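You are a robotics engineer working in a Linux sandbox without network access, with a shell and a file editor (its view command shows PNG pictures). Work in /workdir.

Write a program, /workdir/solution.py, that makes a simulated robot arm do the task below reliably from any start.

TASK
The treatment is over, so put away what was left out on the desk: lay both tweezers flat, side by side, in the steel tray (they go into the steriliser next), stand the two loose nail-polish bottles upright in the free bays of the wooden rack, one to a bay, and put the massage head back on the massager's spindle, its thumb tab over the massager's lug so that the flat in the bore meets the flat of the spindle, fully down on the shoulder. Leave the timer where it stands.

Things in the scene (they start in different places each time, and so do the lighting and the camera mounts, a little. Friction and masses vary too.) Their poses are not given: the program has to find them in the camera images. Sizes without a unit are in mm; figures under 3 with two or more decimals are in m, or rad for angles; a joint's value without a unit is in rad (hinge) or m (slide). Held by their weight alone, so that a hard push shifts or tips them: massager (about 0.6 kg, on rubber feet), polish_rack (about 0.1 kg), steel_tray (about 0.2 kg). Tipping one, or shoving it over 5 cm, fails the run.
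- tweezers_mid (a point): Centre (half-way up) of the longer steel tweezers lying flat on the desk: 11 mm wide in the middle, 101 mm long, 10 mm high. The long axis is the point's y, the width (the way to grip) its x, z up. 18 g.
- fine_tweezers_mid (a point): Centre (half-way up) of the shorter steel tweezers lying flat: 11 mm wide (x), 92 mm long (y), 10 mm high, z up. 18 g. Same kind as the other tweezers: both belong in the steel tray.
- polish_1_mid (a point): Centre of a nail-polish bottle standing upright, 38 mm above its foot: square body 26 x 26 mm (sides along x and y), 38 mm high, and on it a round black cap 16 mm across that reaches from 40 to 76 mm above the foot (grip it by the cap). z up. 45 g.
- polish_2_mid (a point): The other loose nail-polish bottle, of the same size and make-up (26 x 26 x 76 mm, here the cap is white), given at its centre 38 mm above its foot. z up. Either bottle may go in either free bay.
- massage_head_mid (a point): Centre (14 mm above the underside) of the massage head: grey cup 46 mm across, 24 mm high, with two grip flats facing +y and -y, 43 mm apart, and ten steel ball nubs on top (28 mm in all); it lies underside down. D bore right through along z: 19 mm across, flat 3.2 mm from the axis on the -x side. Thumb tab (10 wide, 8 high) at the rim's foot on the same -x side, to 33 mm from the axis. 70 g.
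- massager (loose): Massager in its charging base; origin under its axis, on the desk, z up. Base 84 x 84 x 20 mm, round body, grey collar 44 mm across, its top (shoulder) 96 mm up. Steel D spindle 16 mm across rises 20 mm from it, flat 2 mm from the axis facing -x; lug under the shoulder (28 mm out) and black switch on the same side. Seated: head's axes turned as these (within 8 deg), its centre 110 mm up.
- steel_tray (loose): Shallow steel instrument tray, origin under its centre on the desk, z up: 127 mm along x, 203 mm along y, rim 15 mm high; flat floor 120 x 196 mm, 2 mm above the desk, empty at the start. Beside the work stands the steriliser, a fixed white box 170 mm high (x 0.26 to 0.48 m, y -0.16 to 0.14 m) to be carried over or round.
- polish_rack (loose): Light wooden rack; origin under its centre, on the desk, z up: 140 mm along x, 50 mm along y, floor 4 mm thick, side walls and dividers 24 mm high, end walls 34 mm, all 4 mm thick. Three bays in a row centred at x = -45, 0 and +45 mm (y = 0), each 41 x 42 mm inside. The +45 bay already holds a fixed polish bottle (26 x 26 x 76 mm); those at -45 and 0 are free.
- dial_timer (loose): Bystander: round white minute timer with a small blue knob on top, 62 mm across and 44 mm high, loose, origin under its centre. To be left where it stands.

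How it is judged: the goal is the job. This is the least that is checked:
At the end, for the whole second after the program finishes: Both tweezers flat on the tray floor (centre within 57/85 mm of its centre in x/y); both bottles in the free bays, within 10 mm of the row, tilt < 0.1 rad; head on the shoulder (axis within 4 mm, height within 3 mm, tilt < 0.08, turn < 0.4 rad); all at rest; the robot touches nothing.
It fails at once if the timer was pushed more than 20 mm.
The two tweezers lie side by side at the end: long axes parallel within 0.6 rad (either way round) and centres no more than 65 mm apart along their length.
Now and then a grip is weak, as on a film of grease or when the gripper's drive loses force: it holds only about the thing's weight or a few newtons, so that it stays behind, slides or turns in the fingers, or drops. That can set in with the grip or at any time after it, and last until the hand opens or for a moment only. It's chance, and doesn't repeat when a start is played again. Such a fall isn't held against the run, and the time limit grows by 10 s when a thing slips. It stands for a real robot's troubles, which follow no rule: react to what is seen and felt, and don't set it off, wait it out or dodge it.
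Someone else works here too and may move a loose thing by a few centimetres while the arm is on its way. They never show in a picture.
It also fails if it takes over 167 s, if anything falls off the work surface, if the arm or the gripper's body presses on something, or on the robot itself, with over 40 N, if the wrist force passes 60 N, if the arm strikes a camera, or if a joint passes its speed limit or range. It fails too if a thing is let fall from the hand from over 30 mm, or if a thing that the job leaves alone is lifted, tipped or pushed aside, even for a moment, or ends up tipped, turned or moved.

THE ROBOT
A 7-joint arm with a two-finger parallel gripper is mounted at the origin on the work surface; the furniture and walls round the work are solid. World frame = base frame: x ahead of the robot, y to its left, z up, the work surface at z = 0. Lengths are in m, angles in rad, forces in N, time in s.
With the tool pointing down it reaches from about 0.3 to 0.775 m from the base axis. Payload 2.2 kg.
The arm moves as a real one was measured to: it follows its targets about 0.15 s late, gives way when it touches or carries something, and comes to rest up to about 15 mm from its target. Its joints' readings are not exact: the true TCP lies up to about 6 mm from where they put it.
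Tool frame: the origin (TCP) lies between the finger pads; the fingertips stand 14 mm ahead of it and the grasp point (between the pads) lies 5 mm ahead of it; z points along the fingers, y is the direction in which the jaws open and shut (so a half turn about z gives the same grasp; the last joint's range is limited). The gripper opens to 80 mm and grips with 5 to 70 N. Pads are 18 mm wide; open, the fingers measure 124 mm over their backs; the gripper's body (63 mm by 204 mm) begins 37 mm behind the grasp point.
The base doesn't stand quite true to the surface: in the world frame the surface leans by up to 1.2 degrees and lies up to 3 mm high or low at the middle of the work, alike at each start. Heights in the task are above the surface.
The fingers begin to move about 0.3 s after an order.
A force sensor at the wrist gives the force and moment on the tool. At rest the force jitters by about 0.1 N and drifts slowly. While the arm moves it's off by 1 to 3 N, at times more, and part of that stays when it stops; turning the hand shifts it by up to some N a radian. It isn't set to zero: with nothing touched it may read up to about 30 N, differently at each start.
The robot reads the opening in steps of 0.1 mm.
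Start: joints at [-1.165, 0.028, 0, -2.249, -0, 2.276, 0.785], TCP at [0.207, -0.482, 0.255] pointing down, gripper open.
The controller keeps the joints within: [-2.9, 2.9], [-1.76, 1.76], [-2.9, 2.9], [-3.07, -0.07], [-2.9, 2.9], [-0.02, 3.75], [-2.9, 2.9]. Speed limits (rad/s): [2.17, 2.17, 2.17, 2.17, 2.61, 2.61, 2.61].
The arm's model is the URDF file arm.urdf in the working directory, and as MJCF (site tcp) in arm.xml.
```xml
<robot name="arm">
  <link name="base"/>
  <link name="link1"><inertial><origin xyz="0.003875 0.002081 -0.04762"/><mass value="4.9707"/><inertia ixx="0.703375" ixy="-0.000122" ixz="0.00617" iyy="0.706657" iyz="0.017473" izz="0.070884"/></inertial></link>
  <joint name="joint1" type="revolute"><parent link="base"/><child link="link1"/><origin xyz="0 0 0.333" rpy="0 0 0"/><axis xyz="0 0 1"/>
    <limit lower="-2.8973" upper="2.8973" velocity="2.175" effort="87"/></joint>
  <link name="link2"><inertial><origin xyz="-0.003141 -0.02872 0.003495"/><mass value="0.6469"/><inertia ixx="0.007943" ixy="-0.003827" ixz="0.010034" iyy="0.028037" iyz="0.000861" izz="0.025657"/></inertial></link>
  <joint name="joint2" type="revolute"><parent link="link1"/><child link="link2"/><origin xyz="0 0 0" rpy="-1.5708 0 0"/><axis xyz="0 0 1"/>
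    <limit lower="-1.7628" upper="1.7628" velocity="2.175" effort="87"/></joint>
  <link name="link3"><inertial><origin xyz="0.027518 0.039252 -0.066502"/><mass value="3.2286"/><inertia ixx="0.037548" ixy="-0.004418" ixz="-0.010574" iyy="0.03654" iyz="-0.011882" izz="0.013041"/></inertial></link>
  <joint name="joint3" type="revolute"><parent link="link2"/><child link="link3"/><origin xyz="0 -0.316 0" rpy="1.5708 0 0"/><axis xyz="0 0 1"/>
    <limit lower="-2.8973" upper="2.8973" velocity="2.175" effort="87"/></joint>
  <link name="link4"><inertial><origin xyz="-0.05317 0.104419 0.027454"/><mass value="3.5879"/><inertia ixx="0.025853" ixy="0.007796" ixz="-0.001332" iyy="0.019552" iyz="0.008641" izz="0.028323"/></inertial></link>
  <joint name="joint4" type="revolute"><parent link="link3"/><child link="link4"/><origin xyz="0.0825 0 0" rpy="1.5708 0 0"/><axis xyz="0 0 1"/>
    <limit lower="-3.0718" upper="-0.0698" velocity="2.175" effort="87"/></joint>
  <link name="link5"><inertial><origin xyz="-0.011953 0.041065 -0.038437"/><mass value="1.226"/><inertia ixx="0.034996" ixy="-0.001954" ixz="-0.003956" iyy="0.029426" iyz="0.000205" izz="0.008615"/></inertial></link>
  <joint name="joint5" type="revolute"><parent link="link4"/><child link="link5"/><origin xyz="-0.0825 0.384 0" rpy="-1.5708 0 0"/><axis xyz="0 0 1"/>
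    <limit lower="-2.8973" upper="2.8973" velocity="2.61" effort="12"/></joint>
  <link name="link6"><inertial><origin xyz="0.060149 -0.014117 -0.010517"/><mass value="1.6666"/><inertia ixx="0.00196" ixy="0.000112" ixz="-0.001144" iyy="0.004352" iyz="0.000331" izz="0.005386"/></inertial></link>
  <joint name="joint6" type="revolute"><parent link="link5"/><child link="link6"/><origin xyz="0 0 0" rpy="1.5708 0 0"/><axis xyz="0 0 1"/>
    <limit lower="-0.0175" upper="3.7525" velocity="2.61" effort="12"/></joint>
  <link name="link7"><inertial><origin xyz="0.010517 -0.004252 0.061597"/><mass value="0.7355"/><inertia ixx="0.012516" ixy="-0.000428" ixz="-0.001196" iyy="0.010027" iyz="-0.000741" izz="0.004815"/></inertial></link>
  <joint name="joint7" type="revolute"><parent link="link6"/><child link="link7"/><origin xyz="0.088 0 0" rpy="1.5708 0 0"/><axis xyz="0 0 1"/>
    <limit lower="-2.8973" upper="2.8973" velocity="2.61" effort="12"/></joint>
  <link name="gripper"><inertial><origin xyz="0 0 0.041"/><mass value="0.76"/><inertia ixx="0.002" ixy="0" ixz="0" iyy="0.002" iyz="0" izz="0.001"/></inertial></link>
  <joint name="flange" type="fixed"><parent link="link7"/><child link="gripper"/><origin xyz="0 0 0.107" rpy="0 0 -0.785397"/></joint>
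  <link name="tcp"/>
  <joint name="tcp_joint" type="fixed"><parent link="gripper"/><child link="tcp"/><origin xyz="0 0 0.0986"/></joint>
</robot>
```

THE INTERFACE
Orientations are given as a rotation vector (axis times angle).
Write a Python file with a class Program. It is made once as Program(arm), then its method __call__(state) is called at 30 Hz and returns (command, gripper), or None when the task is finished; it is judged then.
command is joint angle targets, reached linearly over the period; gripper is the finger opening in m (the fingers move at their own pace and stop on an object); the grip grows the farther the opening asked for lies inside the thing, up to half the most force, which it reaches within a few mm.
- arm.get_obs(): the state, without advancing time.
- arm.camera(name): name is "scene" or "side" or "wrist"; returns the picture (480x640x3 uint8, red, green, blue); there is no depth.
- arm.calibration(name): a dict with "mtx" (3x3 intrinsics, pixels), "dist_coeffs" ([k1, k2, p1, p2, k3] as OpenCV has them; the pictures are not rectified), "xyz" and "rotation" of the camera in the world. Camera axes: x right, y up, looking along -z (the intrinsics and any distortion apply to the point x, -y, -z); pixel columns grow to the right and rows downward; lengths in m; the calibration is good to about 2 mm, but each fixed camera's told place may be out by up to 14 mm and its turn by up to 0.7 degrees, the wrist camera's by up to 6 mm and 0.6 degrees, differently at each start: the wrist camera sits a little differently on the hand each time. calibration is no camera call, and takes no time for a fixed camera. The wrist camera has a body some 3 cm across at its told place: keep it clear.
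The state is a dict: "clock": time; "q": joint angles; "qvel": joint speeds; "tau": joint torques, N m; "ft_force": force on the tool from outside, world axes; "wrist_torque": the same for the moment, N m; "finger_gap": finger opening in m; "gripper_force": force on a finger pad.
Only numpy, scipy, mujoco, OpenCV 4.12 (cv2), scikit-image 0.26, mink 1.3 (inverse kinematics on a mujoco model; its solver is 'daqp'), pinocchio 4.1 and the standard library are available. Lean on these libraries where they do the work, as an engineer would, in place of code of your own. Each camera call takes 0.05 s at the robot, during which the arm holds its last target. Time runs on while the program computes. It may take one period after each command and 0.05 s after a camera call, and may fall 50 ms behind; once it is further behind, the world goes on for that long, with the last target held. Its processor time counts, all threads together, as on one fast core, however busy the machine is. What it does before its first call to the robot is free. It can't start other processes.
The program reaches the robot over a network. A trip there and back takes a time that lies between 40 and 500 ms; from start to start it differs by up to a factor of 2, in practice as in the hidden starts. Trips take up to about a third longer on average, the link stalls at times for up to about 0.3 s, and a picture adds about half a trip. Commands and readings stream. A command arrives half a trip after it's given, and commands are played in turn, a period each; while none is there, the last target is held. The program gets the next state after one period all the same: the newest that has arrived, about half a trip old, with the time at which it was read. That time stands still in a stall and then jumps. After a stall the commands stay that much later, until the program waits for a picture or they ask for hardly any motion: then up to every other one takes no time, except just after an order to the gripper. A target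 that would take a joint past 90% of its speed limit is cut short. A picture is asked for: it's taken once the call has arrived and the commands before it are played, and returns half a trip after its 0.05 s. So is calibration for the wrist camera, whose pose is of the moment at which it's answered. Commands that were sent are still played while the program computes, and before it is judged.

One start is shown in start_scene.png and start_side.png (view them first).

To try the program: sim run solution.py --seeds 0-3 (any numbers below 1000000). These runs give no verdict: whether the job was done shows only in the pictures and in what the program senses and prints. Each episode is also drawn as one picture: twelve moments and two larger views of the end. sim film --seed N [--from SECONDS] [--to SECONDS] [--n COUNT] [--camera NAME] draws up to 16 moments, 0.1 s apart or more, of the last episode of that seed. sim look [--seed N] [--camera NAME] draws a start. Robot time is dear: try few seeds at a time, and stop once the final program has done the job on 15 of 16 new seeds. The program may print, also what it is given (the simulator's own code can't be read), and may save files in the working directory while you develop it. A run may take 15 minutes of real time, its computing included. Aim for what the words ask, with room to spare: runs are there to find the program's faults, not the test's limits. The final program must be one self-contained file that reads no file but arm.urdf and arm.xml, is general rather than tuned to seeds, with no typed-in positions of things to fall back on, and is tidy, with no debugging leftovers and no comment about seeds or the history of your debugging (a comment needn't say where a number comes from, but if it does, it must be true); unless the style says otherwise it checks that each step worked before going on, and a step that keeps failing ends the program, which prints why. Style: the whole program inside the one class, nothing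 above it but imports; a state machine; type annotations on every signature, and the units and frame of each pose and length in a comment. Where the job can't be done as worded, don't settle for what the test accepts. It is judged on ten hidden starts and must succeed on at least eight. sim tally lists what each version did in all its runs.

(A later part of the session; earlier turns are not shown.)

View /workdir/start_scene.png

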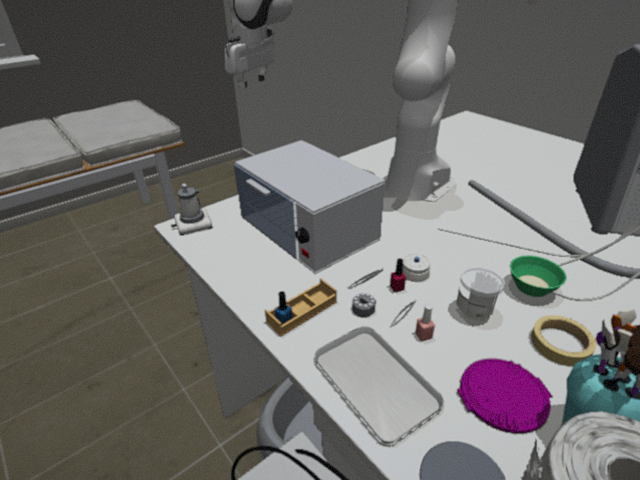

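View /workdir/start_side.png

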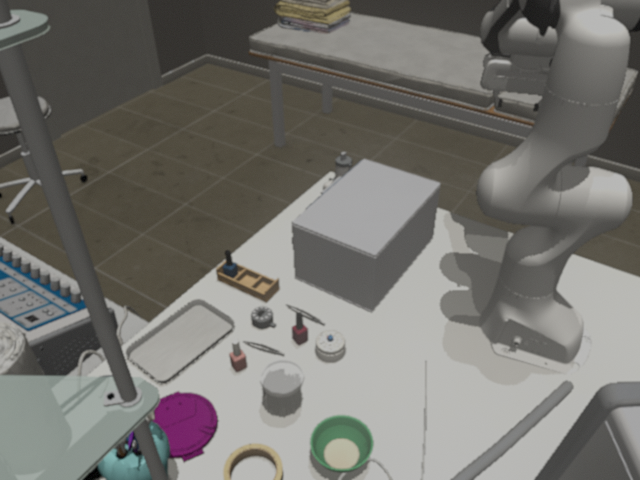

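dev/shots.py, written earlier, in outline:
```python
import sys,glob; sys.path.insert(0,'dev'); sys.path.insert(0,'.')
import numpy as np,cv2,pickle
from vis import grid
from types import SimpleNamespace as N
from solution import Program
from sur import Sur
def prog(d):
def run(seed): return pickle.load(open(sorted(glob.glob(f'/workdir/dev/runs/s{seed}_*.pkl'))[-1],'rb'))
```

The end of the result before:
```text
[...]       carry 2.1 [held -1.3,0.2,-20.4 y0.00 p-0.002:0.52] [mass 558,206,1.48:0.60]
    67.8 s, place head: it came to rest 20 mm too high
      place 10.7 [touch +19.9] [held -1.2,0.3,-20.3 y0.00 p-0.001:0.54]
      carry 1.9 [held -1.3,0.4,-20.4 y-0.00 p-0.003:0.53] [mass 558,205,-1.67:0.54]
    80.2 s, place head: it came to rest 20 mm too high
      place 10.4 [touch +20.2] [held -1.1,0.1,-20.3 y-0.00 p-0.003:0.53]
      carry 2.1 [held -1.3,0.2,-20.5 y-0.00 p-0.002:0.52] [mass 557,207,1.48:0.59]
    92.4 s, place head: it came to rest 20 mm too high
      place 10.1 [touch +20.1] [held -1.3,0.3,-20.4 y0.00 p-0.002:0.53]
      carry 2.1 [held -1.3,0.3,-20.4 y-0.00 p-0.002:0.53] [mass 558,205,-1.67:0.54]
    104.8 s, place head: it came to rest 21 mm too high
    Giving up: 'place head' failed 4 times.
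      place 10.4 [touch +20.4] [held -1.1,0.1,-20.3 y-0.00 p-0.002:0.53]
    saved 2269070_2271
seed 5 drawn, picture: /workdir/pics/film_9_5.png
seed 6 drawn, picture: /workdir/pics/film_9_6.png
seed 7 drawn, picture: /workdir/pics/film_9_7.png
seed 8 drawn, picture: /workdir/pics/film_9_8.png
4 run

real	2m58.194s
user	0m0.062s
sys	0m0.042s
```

```bash
cd /workdir && ls dev/runs; sim film --seed 5 --from 22.8 --to 24.04 --n 8 --camera scene
```

```bash
cd /workdir && python - <<'E'
import sys; sys.path.insert(0,'dev')
from shots import *
out=[]
for seed,idx in ((6,(0,1,2)),(6,(4,12,13)),(7,(1,2,10)),(8,(1,2,14))):
    d=run(seed); print(seed,len(d['shots']),(d['mount']-d['told'])[:3,3]*1000)
    for i in idx:
        s=d['shots'][i]; im=s['im'][...,::-1].copy(); cv2.putText(im,f"{seed} {s['obs']['clock']:.1f} {s['state']}",(4,14),0,.5,(0,255,255)); out.append(im)
cv2.imwrite('dev/m.png',grid(out,3))
E
```

View /workdir/dev/m.png

```text
2269071_2267.pkl
s0.txt
s0_00.pkl
s5_06091803.txt
s6_06091803.pkl
s6_06091803.txt
s7_06091803.pkl
s7_06091803.txt
s8_06091803.pkl
s8_06091803.txt
picture: /workdir/pics/part_2_5.png
```

```text
6 15 [6.84 5.65 0.06]
6 15 [6.84 5.65 0.06]
7 11 [ 3.52 -3.93 -1.03]
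8 23 [ 2.17 -2.31 -3.57]
```

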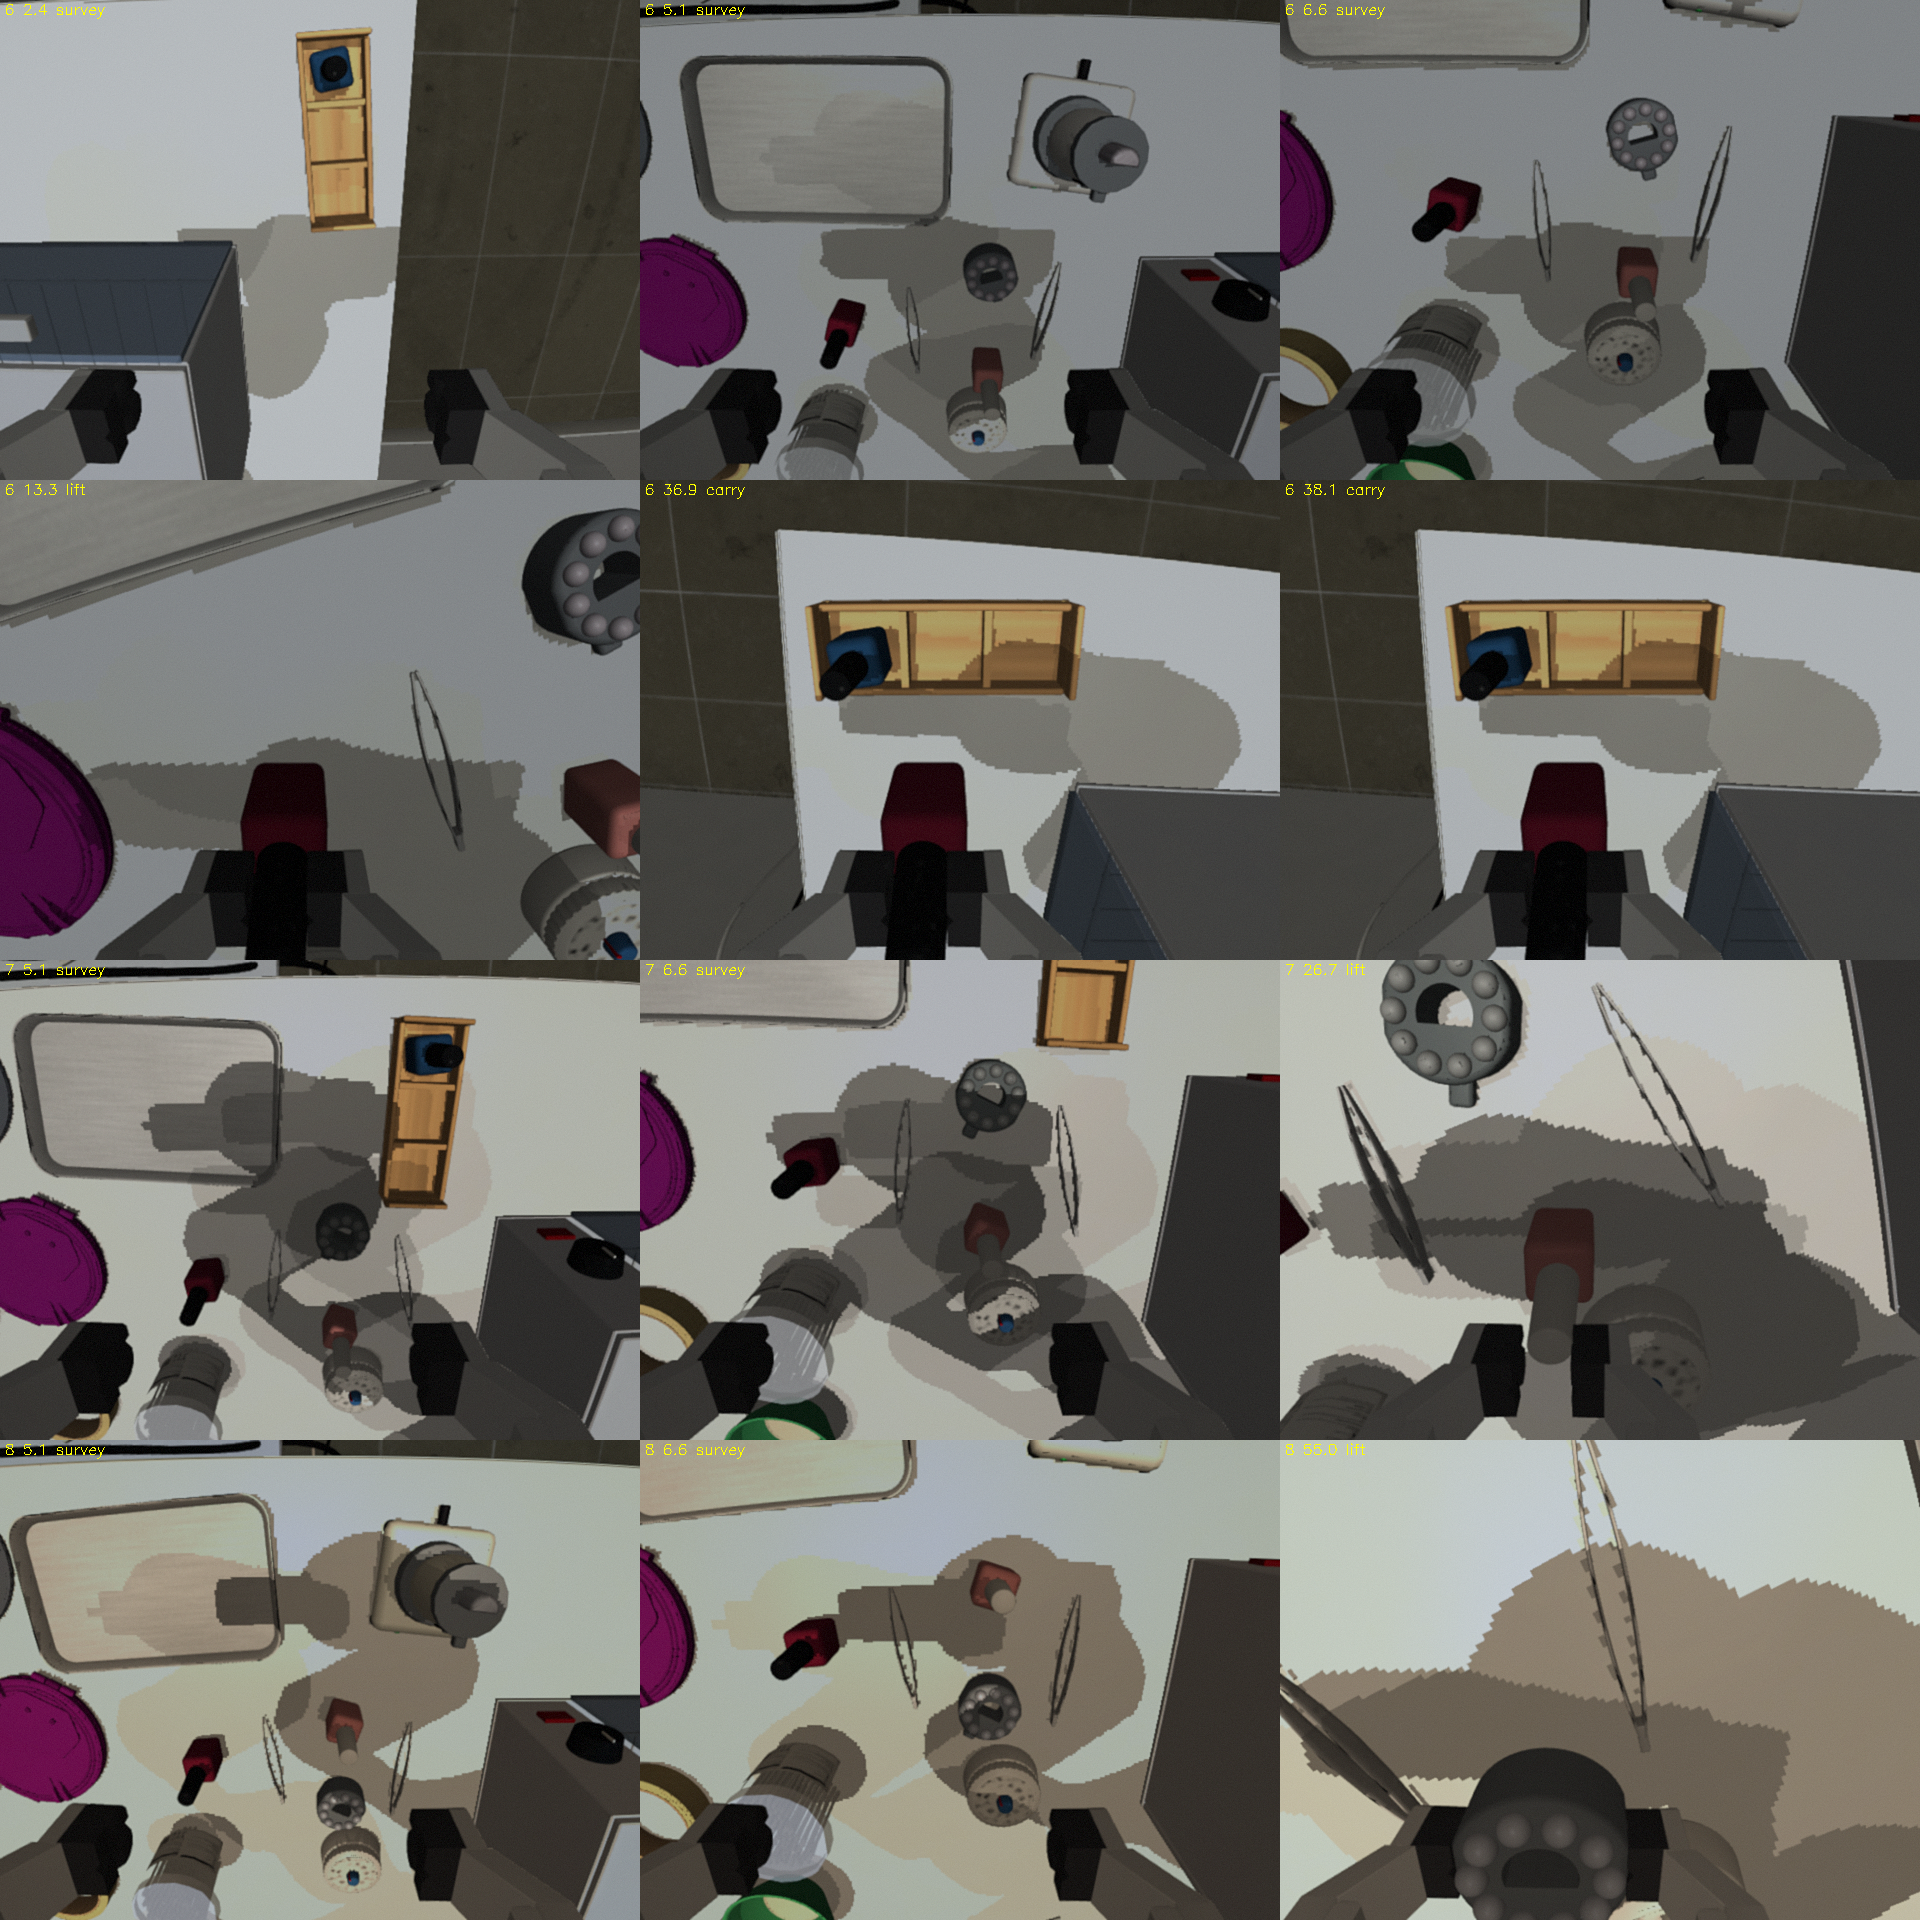

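View /workdir/pics/part_2_5.png

```bash
cd /workdir && mv dev/runs/2269071_2267.pkl dev/runs/s5_06091803.pkl; python - <<'E'
import sys; sys.path.insert(0,'dev')
from shots import *
for seed,a,b in ((7,25.3,28.5),(8,46.3,47.8),(0,63,64.2)):
    d=run(seed); P=prog(d); print(seed,[(round(l[0]['clock'],2),round(l[0]['finger_gap']*1000,1),round(l[0]['gripper_force'],1),round(float(P.hand_at(l[0]['q']+P.JOINT_OFFSET)[2,3]*1000))) for l in d['log'][::2] if a<l[0]['clock']<b])
d=run(5); P=prog(d); s=d['shots'][-1]; restore(P,s)
P.held=None; P.job=[t for t in P.things if t.name=='bottle 1'][0]; st=P.plan_goal() if 0 else None
home=P.home_of(P.job); P.job.pose=home.pose@P.pose_of((-.045,0,.004)); P.job.done=True
P.stance=P.stance_of(P.pose_of((*P.job.pose[:2,3],.116),s['stance'][3])@P.pose_of((-.035,0,.02))); P.joints=P.solve(P.stance); print(P.stance,P.joints)
P.job=[t for t in P.things if t.name=='bottle 2'][0]; g=P.plan_grasp(P.job); P.opening=g.opening; tgt=P.raised(g.stance,.131); print(tgt)
ob=P.obstacles()
def mv(*w,speed,limit=0):
    print('   route',[x.round(3).tolist() for x in w]); print([round(P.clearance(x,.06,ob,None,.025)*1000) for x in P.timed(w,speed)[::2]]); yield
print([P.clearance(e,.06,ob,None,.025) for e in (P.stance,tgt)])
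P.move=mv; list(P.travel(tgt))
E
```

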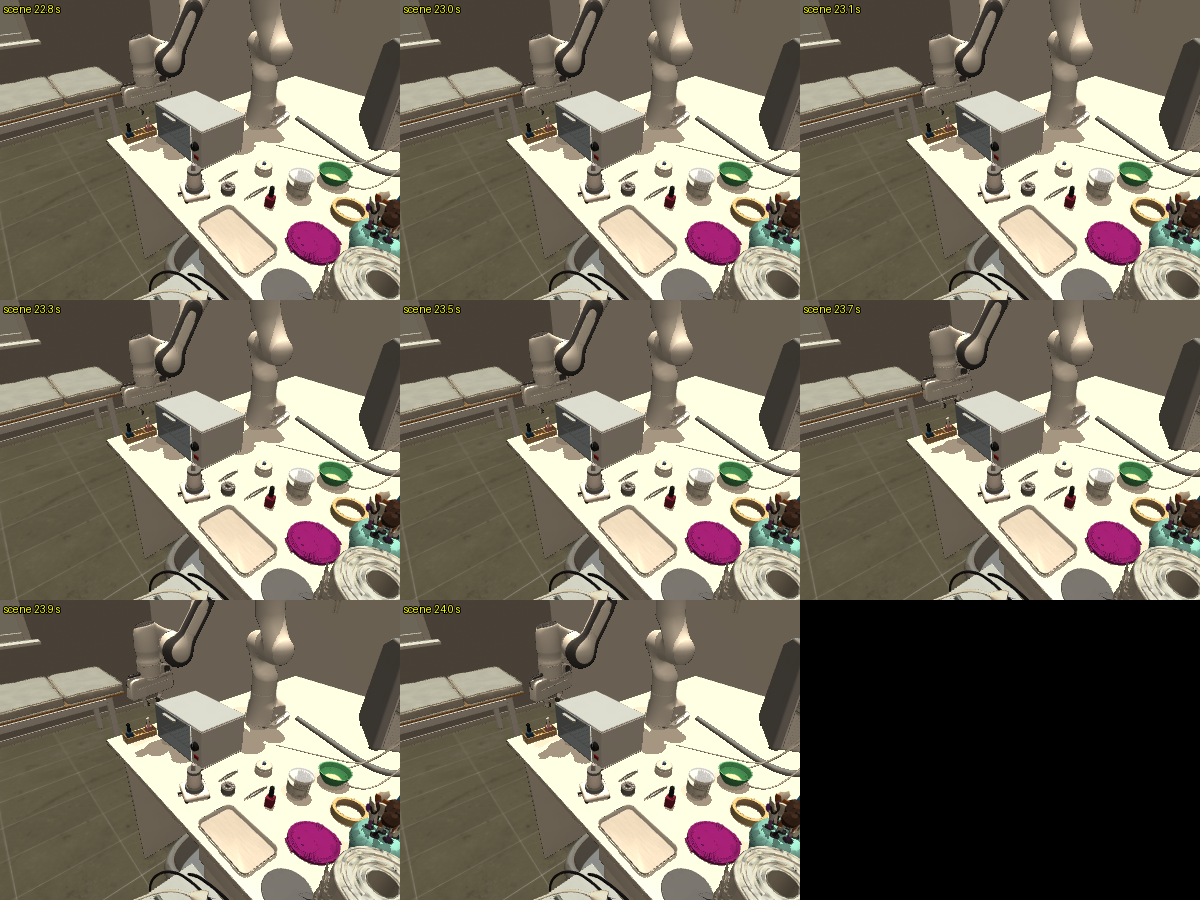

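```text
7 [(25.34, 14.8, 34.6, 60), (25.38, 14.8, 34.5, 60), (25.43, 14.8, 34.5, 60), (25.53, 15.3, 6.3, 60), (25.6, 15.4, 3.4, 60), (25.62, 15.4, 3.3, 60), (25.68, 15.4, 3.3, 60), (25.82, 15.4, 3.3, 64), (25.87, 15.4, 3.3, 67), (25.93, 15.4, 3.3, 73), (26.0, 15.3, 3.3, 79), (26.07, 15.2, 3.3, 84), (26.14, 15.0, 3.3, 87), (26.18, 14.8, 3.3, 88), (26.27, 14.6, 3.3, 88), (26.79, 14.6, 3.3, 88), (26.87, 14.6, 3.3, 88), (26.93, 14.6, 3.3, 88), (27.0, 14.6, 3.3, 88), (27.07, 14.6, 3.3, 88), (27.13, 14.6, 3.3, 88), (27.19, 14.7, 3.3, 88), (27.27, 15.0, 3.3, 86), (27.33, 15.1, 3.3, 84), (27.4, 15.2, 3.3, 82), (27.44, 15.3, 3.3, 81), (27.52, 15.3, 3.3, 78), (27.59, 15.3, 3.3, 76), (27.67, 15.3, 3.3, 74), (27.73, 15.4, 3.3, 72), (27.8, 15.4, 3.3, 70), (27.86, 15.4, 3.3, 69), (27.86, 15.4, 3.3, 69), (27.98, 15.4, 3.3, 65), (28.07, 15.4, 3.3, 62), (28.12, 15.4, 3.3, 61), (28.2, 15.4, 3.3, 59), (28.27, 15.4, 3.3, 59), (28.33, 15.4, 3.3, 59), (28.36, 15.4, 3.3, 59), (28.46, 15.4, 3.3, 59)]
8 [(46.32, 36.0, 0.0, 14), (46.38, 36.0, 0.0, 14), (46.42, 36.0, 0.0, 14), (46.52, 35.3, 0.0, 14), (46.56, 32.6, 0.0, 14), (46.64, 25.1, 0.0, 14), (46.71, 18.6, 0.0, 14), (46.78, 11.1, 0.1, 14), (46.83, 10.3, 35.0, 14), (46.92, 10.3, 35.0, 14), (46.98, 10.5, 14.8, 14), (47.04, 10.6, 2.1, 14), (47.11, 10.6, 1.2, 14), (47.11, 10.6, 1.2, 14), (47.11, 10.6, 1.2, 14), (47.11, 10.6, 1.2, 14), (47.34, 10.5, 1.1, 23), (47.42, 2.5, 0.0, 28), (47.52, 0.4, 0.0, 31), (47.56, 0.4, 0.0, 32), (47.64, 0.4, 0.0, 34), (47.67, 0.4, 0.0, 35), (47.73, 0.4, 0.0, 37)]
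0 [(63.08, 32.0, 0.0, 14), (63.13, 26.8, 0.0, 14), (63.2, 20.3, 0.0, 14), (63.27, 13.7, 0.0, 14), (63.33, 10.3, 35.0, 14), (63.4, 10.3, 35.0, 14), (63.47, 10.4, 26.2, 14), (63.54, 10.6, 2.0, 14), (63.58, 10.6, 1.3, 14), (63.64, 10.6, 1.1, 14), (63.71, 10.6, 1.1, 14), (63.79, 10.6, 1.1, 15), (63.85, 10.6, 1.1, 17), (63.92, 10.6, 1.1, 21), (63.98, 7.7, 0.0, 24), (64.06, 1.6, 0.0, 29), (64.14, 0.4, 0.0, 33)]
[ 0.48 -0.19  0.14 -1.62  0.  ] [-0.38  0.22 -0.   -2.37  0.01  2.61  2.02]
[0.39 0.4  0.13 0.35 0.  ]
[-0.002000000056271212, 0.025]
   route [[0.477, -0.191, 0.186, -1.621, 0.0], [0.394, 0.395, 0.186, 0.349, 0.0], [0.394, 0.395, 0.131, 0.349, 0.0]]
[-2, -1, 2, 9, 0, 11, 1, -3, 1, 2, 2, 2, 2, 2, 2, 2, 0, 2, 2, 2, 2, 2, 4, 25, 25, 25, 25, 25, 25, 25, 25, 25, 25, 25, 25, 25, 25, 25]
```

```bash
cd /workdir && cat > dev/t4.py <<'E'
import sys,time,mujoco; sys.path.insert(0,'dev')
from shots import *
from scipy.optimize import minimize
from itertools import product
d=run(5); P=prog(d); rng=np.random.default_rng(0)
def ref(a,b):
    def proj(s,x):
        T,z,f=s; l=(x-T[:3,3])@T[:3,:3]
        if z[2]: l=np.clip(l,-z,z)
        else: r=np.hypot(*l[:2]); l=np.r_[l[:2]*min(1,z[0]/max(r,1e-12)),np.clip(l[2],-z[1],z[1])]
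        return T[:3,:3]@l+T[:3,3]
    x=a[0][:3,3]
    for _ in range(3000): y=proj(b,x); x=proj(a,y)
    return np.linalg.norm(x-y)
for it in (35,100):
  P.pair_model.opt.ccd_iterations=it
  z=n=bad=0
  for i in range(20000):
    a=P.solid([(63,204,67),(19,15,24),(90,56)][i%3],(rng.uniform(400,560),rng.uniform(-260,-100),rng.uniform(150,240)),rng.uniform(-3,3)); b=P.fixtures[0]
    g=P.gap_between([a],[b],.025)
    if g==0 or (i<300 and 0<g):
        r=ref(a,b) if z<30 or g else 1; n+=1
        if g==0: z+=1; z<4 and print('zero',i%3,r)
        elif abs(min(r,.025)-g)>5e-4: bad+=1; print('bad',g,r)
  print(it,z,bad)
for seed in (0,5,6,7,8):
    d=run(seed); P=prog(d); P.mount=d['told'].copy(); im=np.mean([s['im'] for s in d['shots'][1:3]],0)
    v=P.make_view(im,np.eye(4),.08); v.hidden=[]; sh=P.pad_shape(.08); t=time.time(); sp=[.005]*6
    G=[P.pose_of(P.mount[:3,:3]@x) for x in product(np.arange(-3,4)*.0025,np.arange(-3,4)*.0025,(-.0045,0,.0045)) if np.linalg.norm(x)<.008]
    R=sorted((P.fit(v,sh,g,sp,(6,3)) for g in G),key=lambda r:-r.support); R2=[P.fit(v,sh,r.pose,sp,(3,2,2)) for r in R[:12]]
    print(seed,len(G),round(time.time()-t,2),'old',(d['mount']-d['told'])[:3,3]*1000,[(((np.linalg.inv(r.pose)@P.mount-P.mount)[:3,3]*1000).round(1).tolist(),round(float(r.score),2)) for r in R2[::2]])
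    P.mount=np.linalg.inv(R2[0].pose)@P.mount; d['mount']=P.mount; pickle.dump(d,open(sorted(glob.glob(f'/workdir/dev/runs/s{seed}_*.pkl'))[-1],'wb'))
    for s in d['shots']:
        if s['state']=='survey' or (s['state']=='carry' and s['job']=='head'):
            v=restore(P,s); r=P.detect(v,'massager',P.unproject(v,(320,220),0),.2)
            if r:
                F=[P.fit(v,P.shapes['massager'],r[0].pose@P.pose_of((0,0,0),k*np.pi/2),(.01,.01,.001,0,0,.1),(3,2)) for k in range(4)]
                print('    ',s['state'],[(round(P.yaw_of(f.pose),2),round(float(f.support))) for f in F])
E
OMP_NUM_THREADS=1 python dev/t4.py
```

```text
zero 1 0.024761822089712913
zero 1 0.013470612054642173
zero 0 0.006719958874857601
35 243 0
zero 1 0.007896663581434787
zero 1 0.013010929234767543
zero 1 0.009946593143390539
100 255 0
0 79 0.47 old [ 3.85  2.21 -4.36] [([3.8, 2.3, -4.3], 0.81), ([7.3, -0.1, -1.9], 0.47), ([1.4, -0.6, -9.2], 0.45), ([1.7, 2.0, -4.4], 0.43), ([3.1, -1.9, 0.6], 0.36), ([1.3, -0.4, -1.4], 0.35)]
     survey [(0.19, 96), (1.76, 67), (-2.95, 81), (-1.38, 79)]
     carry [(0.19, 103), (1.76, 71), (-2.95, 76), (-1.38, 71)]
5 79 0.47 old [-3.03  1.42  0.67] [([-3.1, 1.4, 0.6], 0.8), ([-2.2, 0.7, -0.7], 0.48), ([-6.2, 4.0, -2.8], 0.49), ([-2.2, 0.7, -0.7], 0.48), ([-1.9, 2.2, -0.3], 0.48), ([0.6, -1.9, 5.3], 0.43)]
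     survey [(-0.36, 114), (1.21, 90), (2.78, 93), (-1.93, 93)]
6 79 0.4 old [6.84 5.65 0.06] [([0.5, 2.0, -6.6], 0.82), ([3.9, -0.7, -3.5], 0.47), ([5.8, 5.1, -1.0], 0.44), ([3.9, -5.8, -5.2], 0.4), ([3.4, 0.0, -4.7], 0.46), ([2.6, -4.7, -2.8], 0.32)]
     survey [(-1.7, 110), (-0.13, 132), (1.44, 104), (3.01, 109)]
7 79 0.35 old [ 3.52 -3.93 -1.03] [([0.8, -1.7, -3.6], 0.81), ([2.4, -3.0, -2.1], 0.51), ([4.0, -4.4, -0.5], 0.47), ([-4.0, -1.9, -3.7], 0.43), ([4.6, 1.6, 3.3], 0.39), ([-2.5, 1.2, -7.3], 0.5)]
     survey [(0.27, 110), (1.83, 87), (-2.88, 93), (-1.31, 85)]
     survey [(0.27, 110), (1.83, 90), (-2.88, 94), (-1.31, 87)]
     survey [(0.27, 110), (1.83, 89), (-2.88, 92), (-1.31, 85)]
8 79 0.39 old [ 2.17 -2.31 -3.57] [([2.1, -2.3, -3.6], 0.8), ([-1.3, 0.6, -6.8], 0.47), ([-3.6, -2.1, -3.5], 0.45), ([5.2, -4.9, -0.7], 0.46), ([7.4, 0.3, 1.4], 0.45), ([-0.6, -0.0, 0.9], 0.34)]
     survey [(-1.67, 101), (-0.1, 124), (1.47, 98), (3.04, 98)]
     carry [(1.48, 135), (3.05, 125), (-1.66, 125), (-0.09, 162)]
     carry [(-1.67, 105), (-0.09, 124), (1.48, 97), (3.05, 106)]
     carry [(1.48, 133), (3.05, 122), (-1.67, 125), (-0.1, 165)]
     carry [(-1.66, 107), (-0.09, 122), (1.48, 98), (3.05, 107)]
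```

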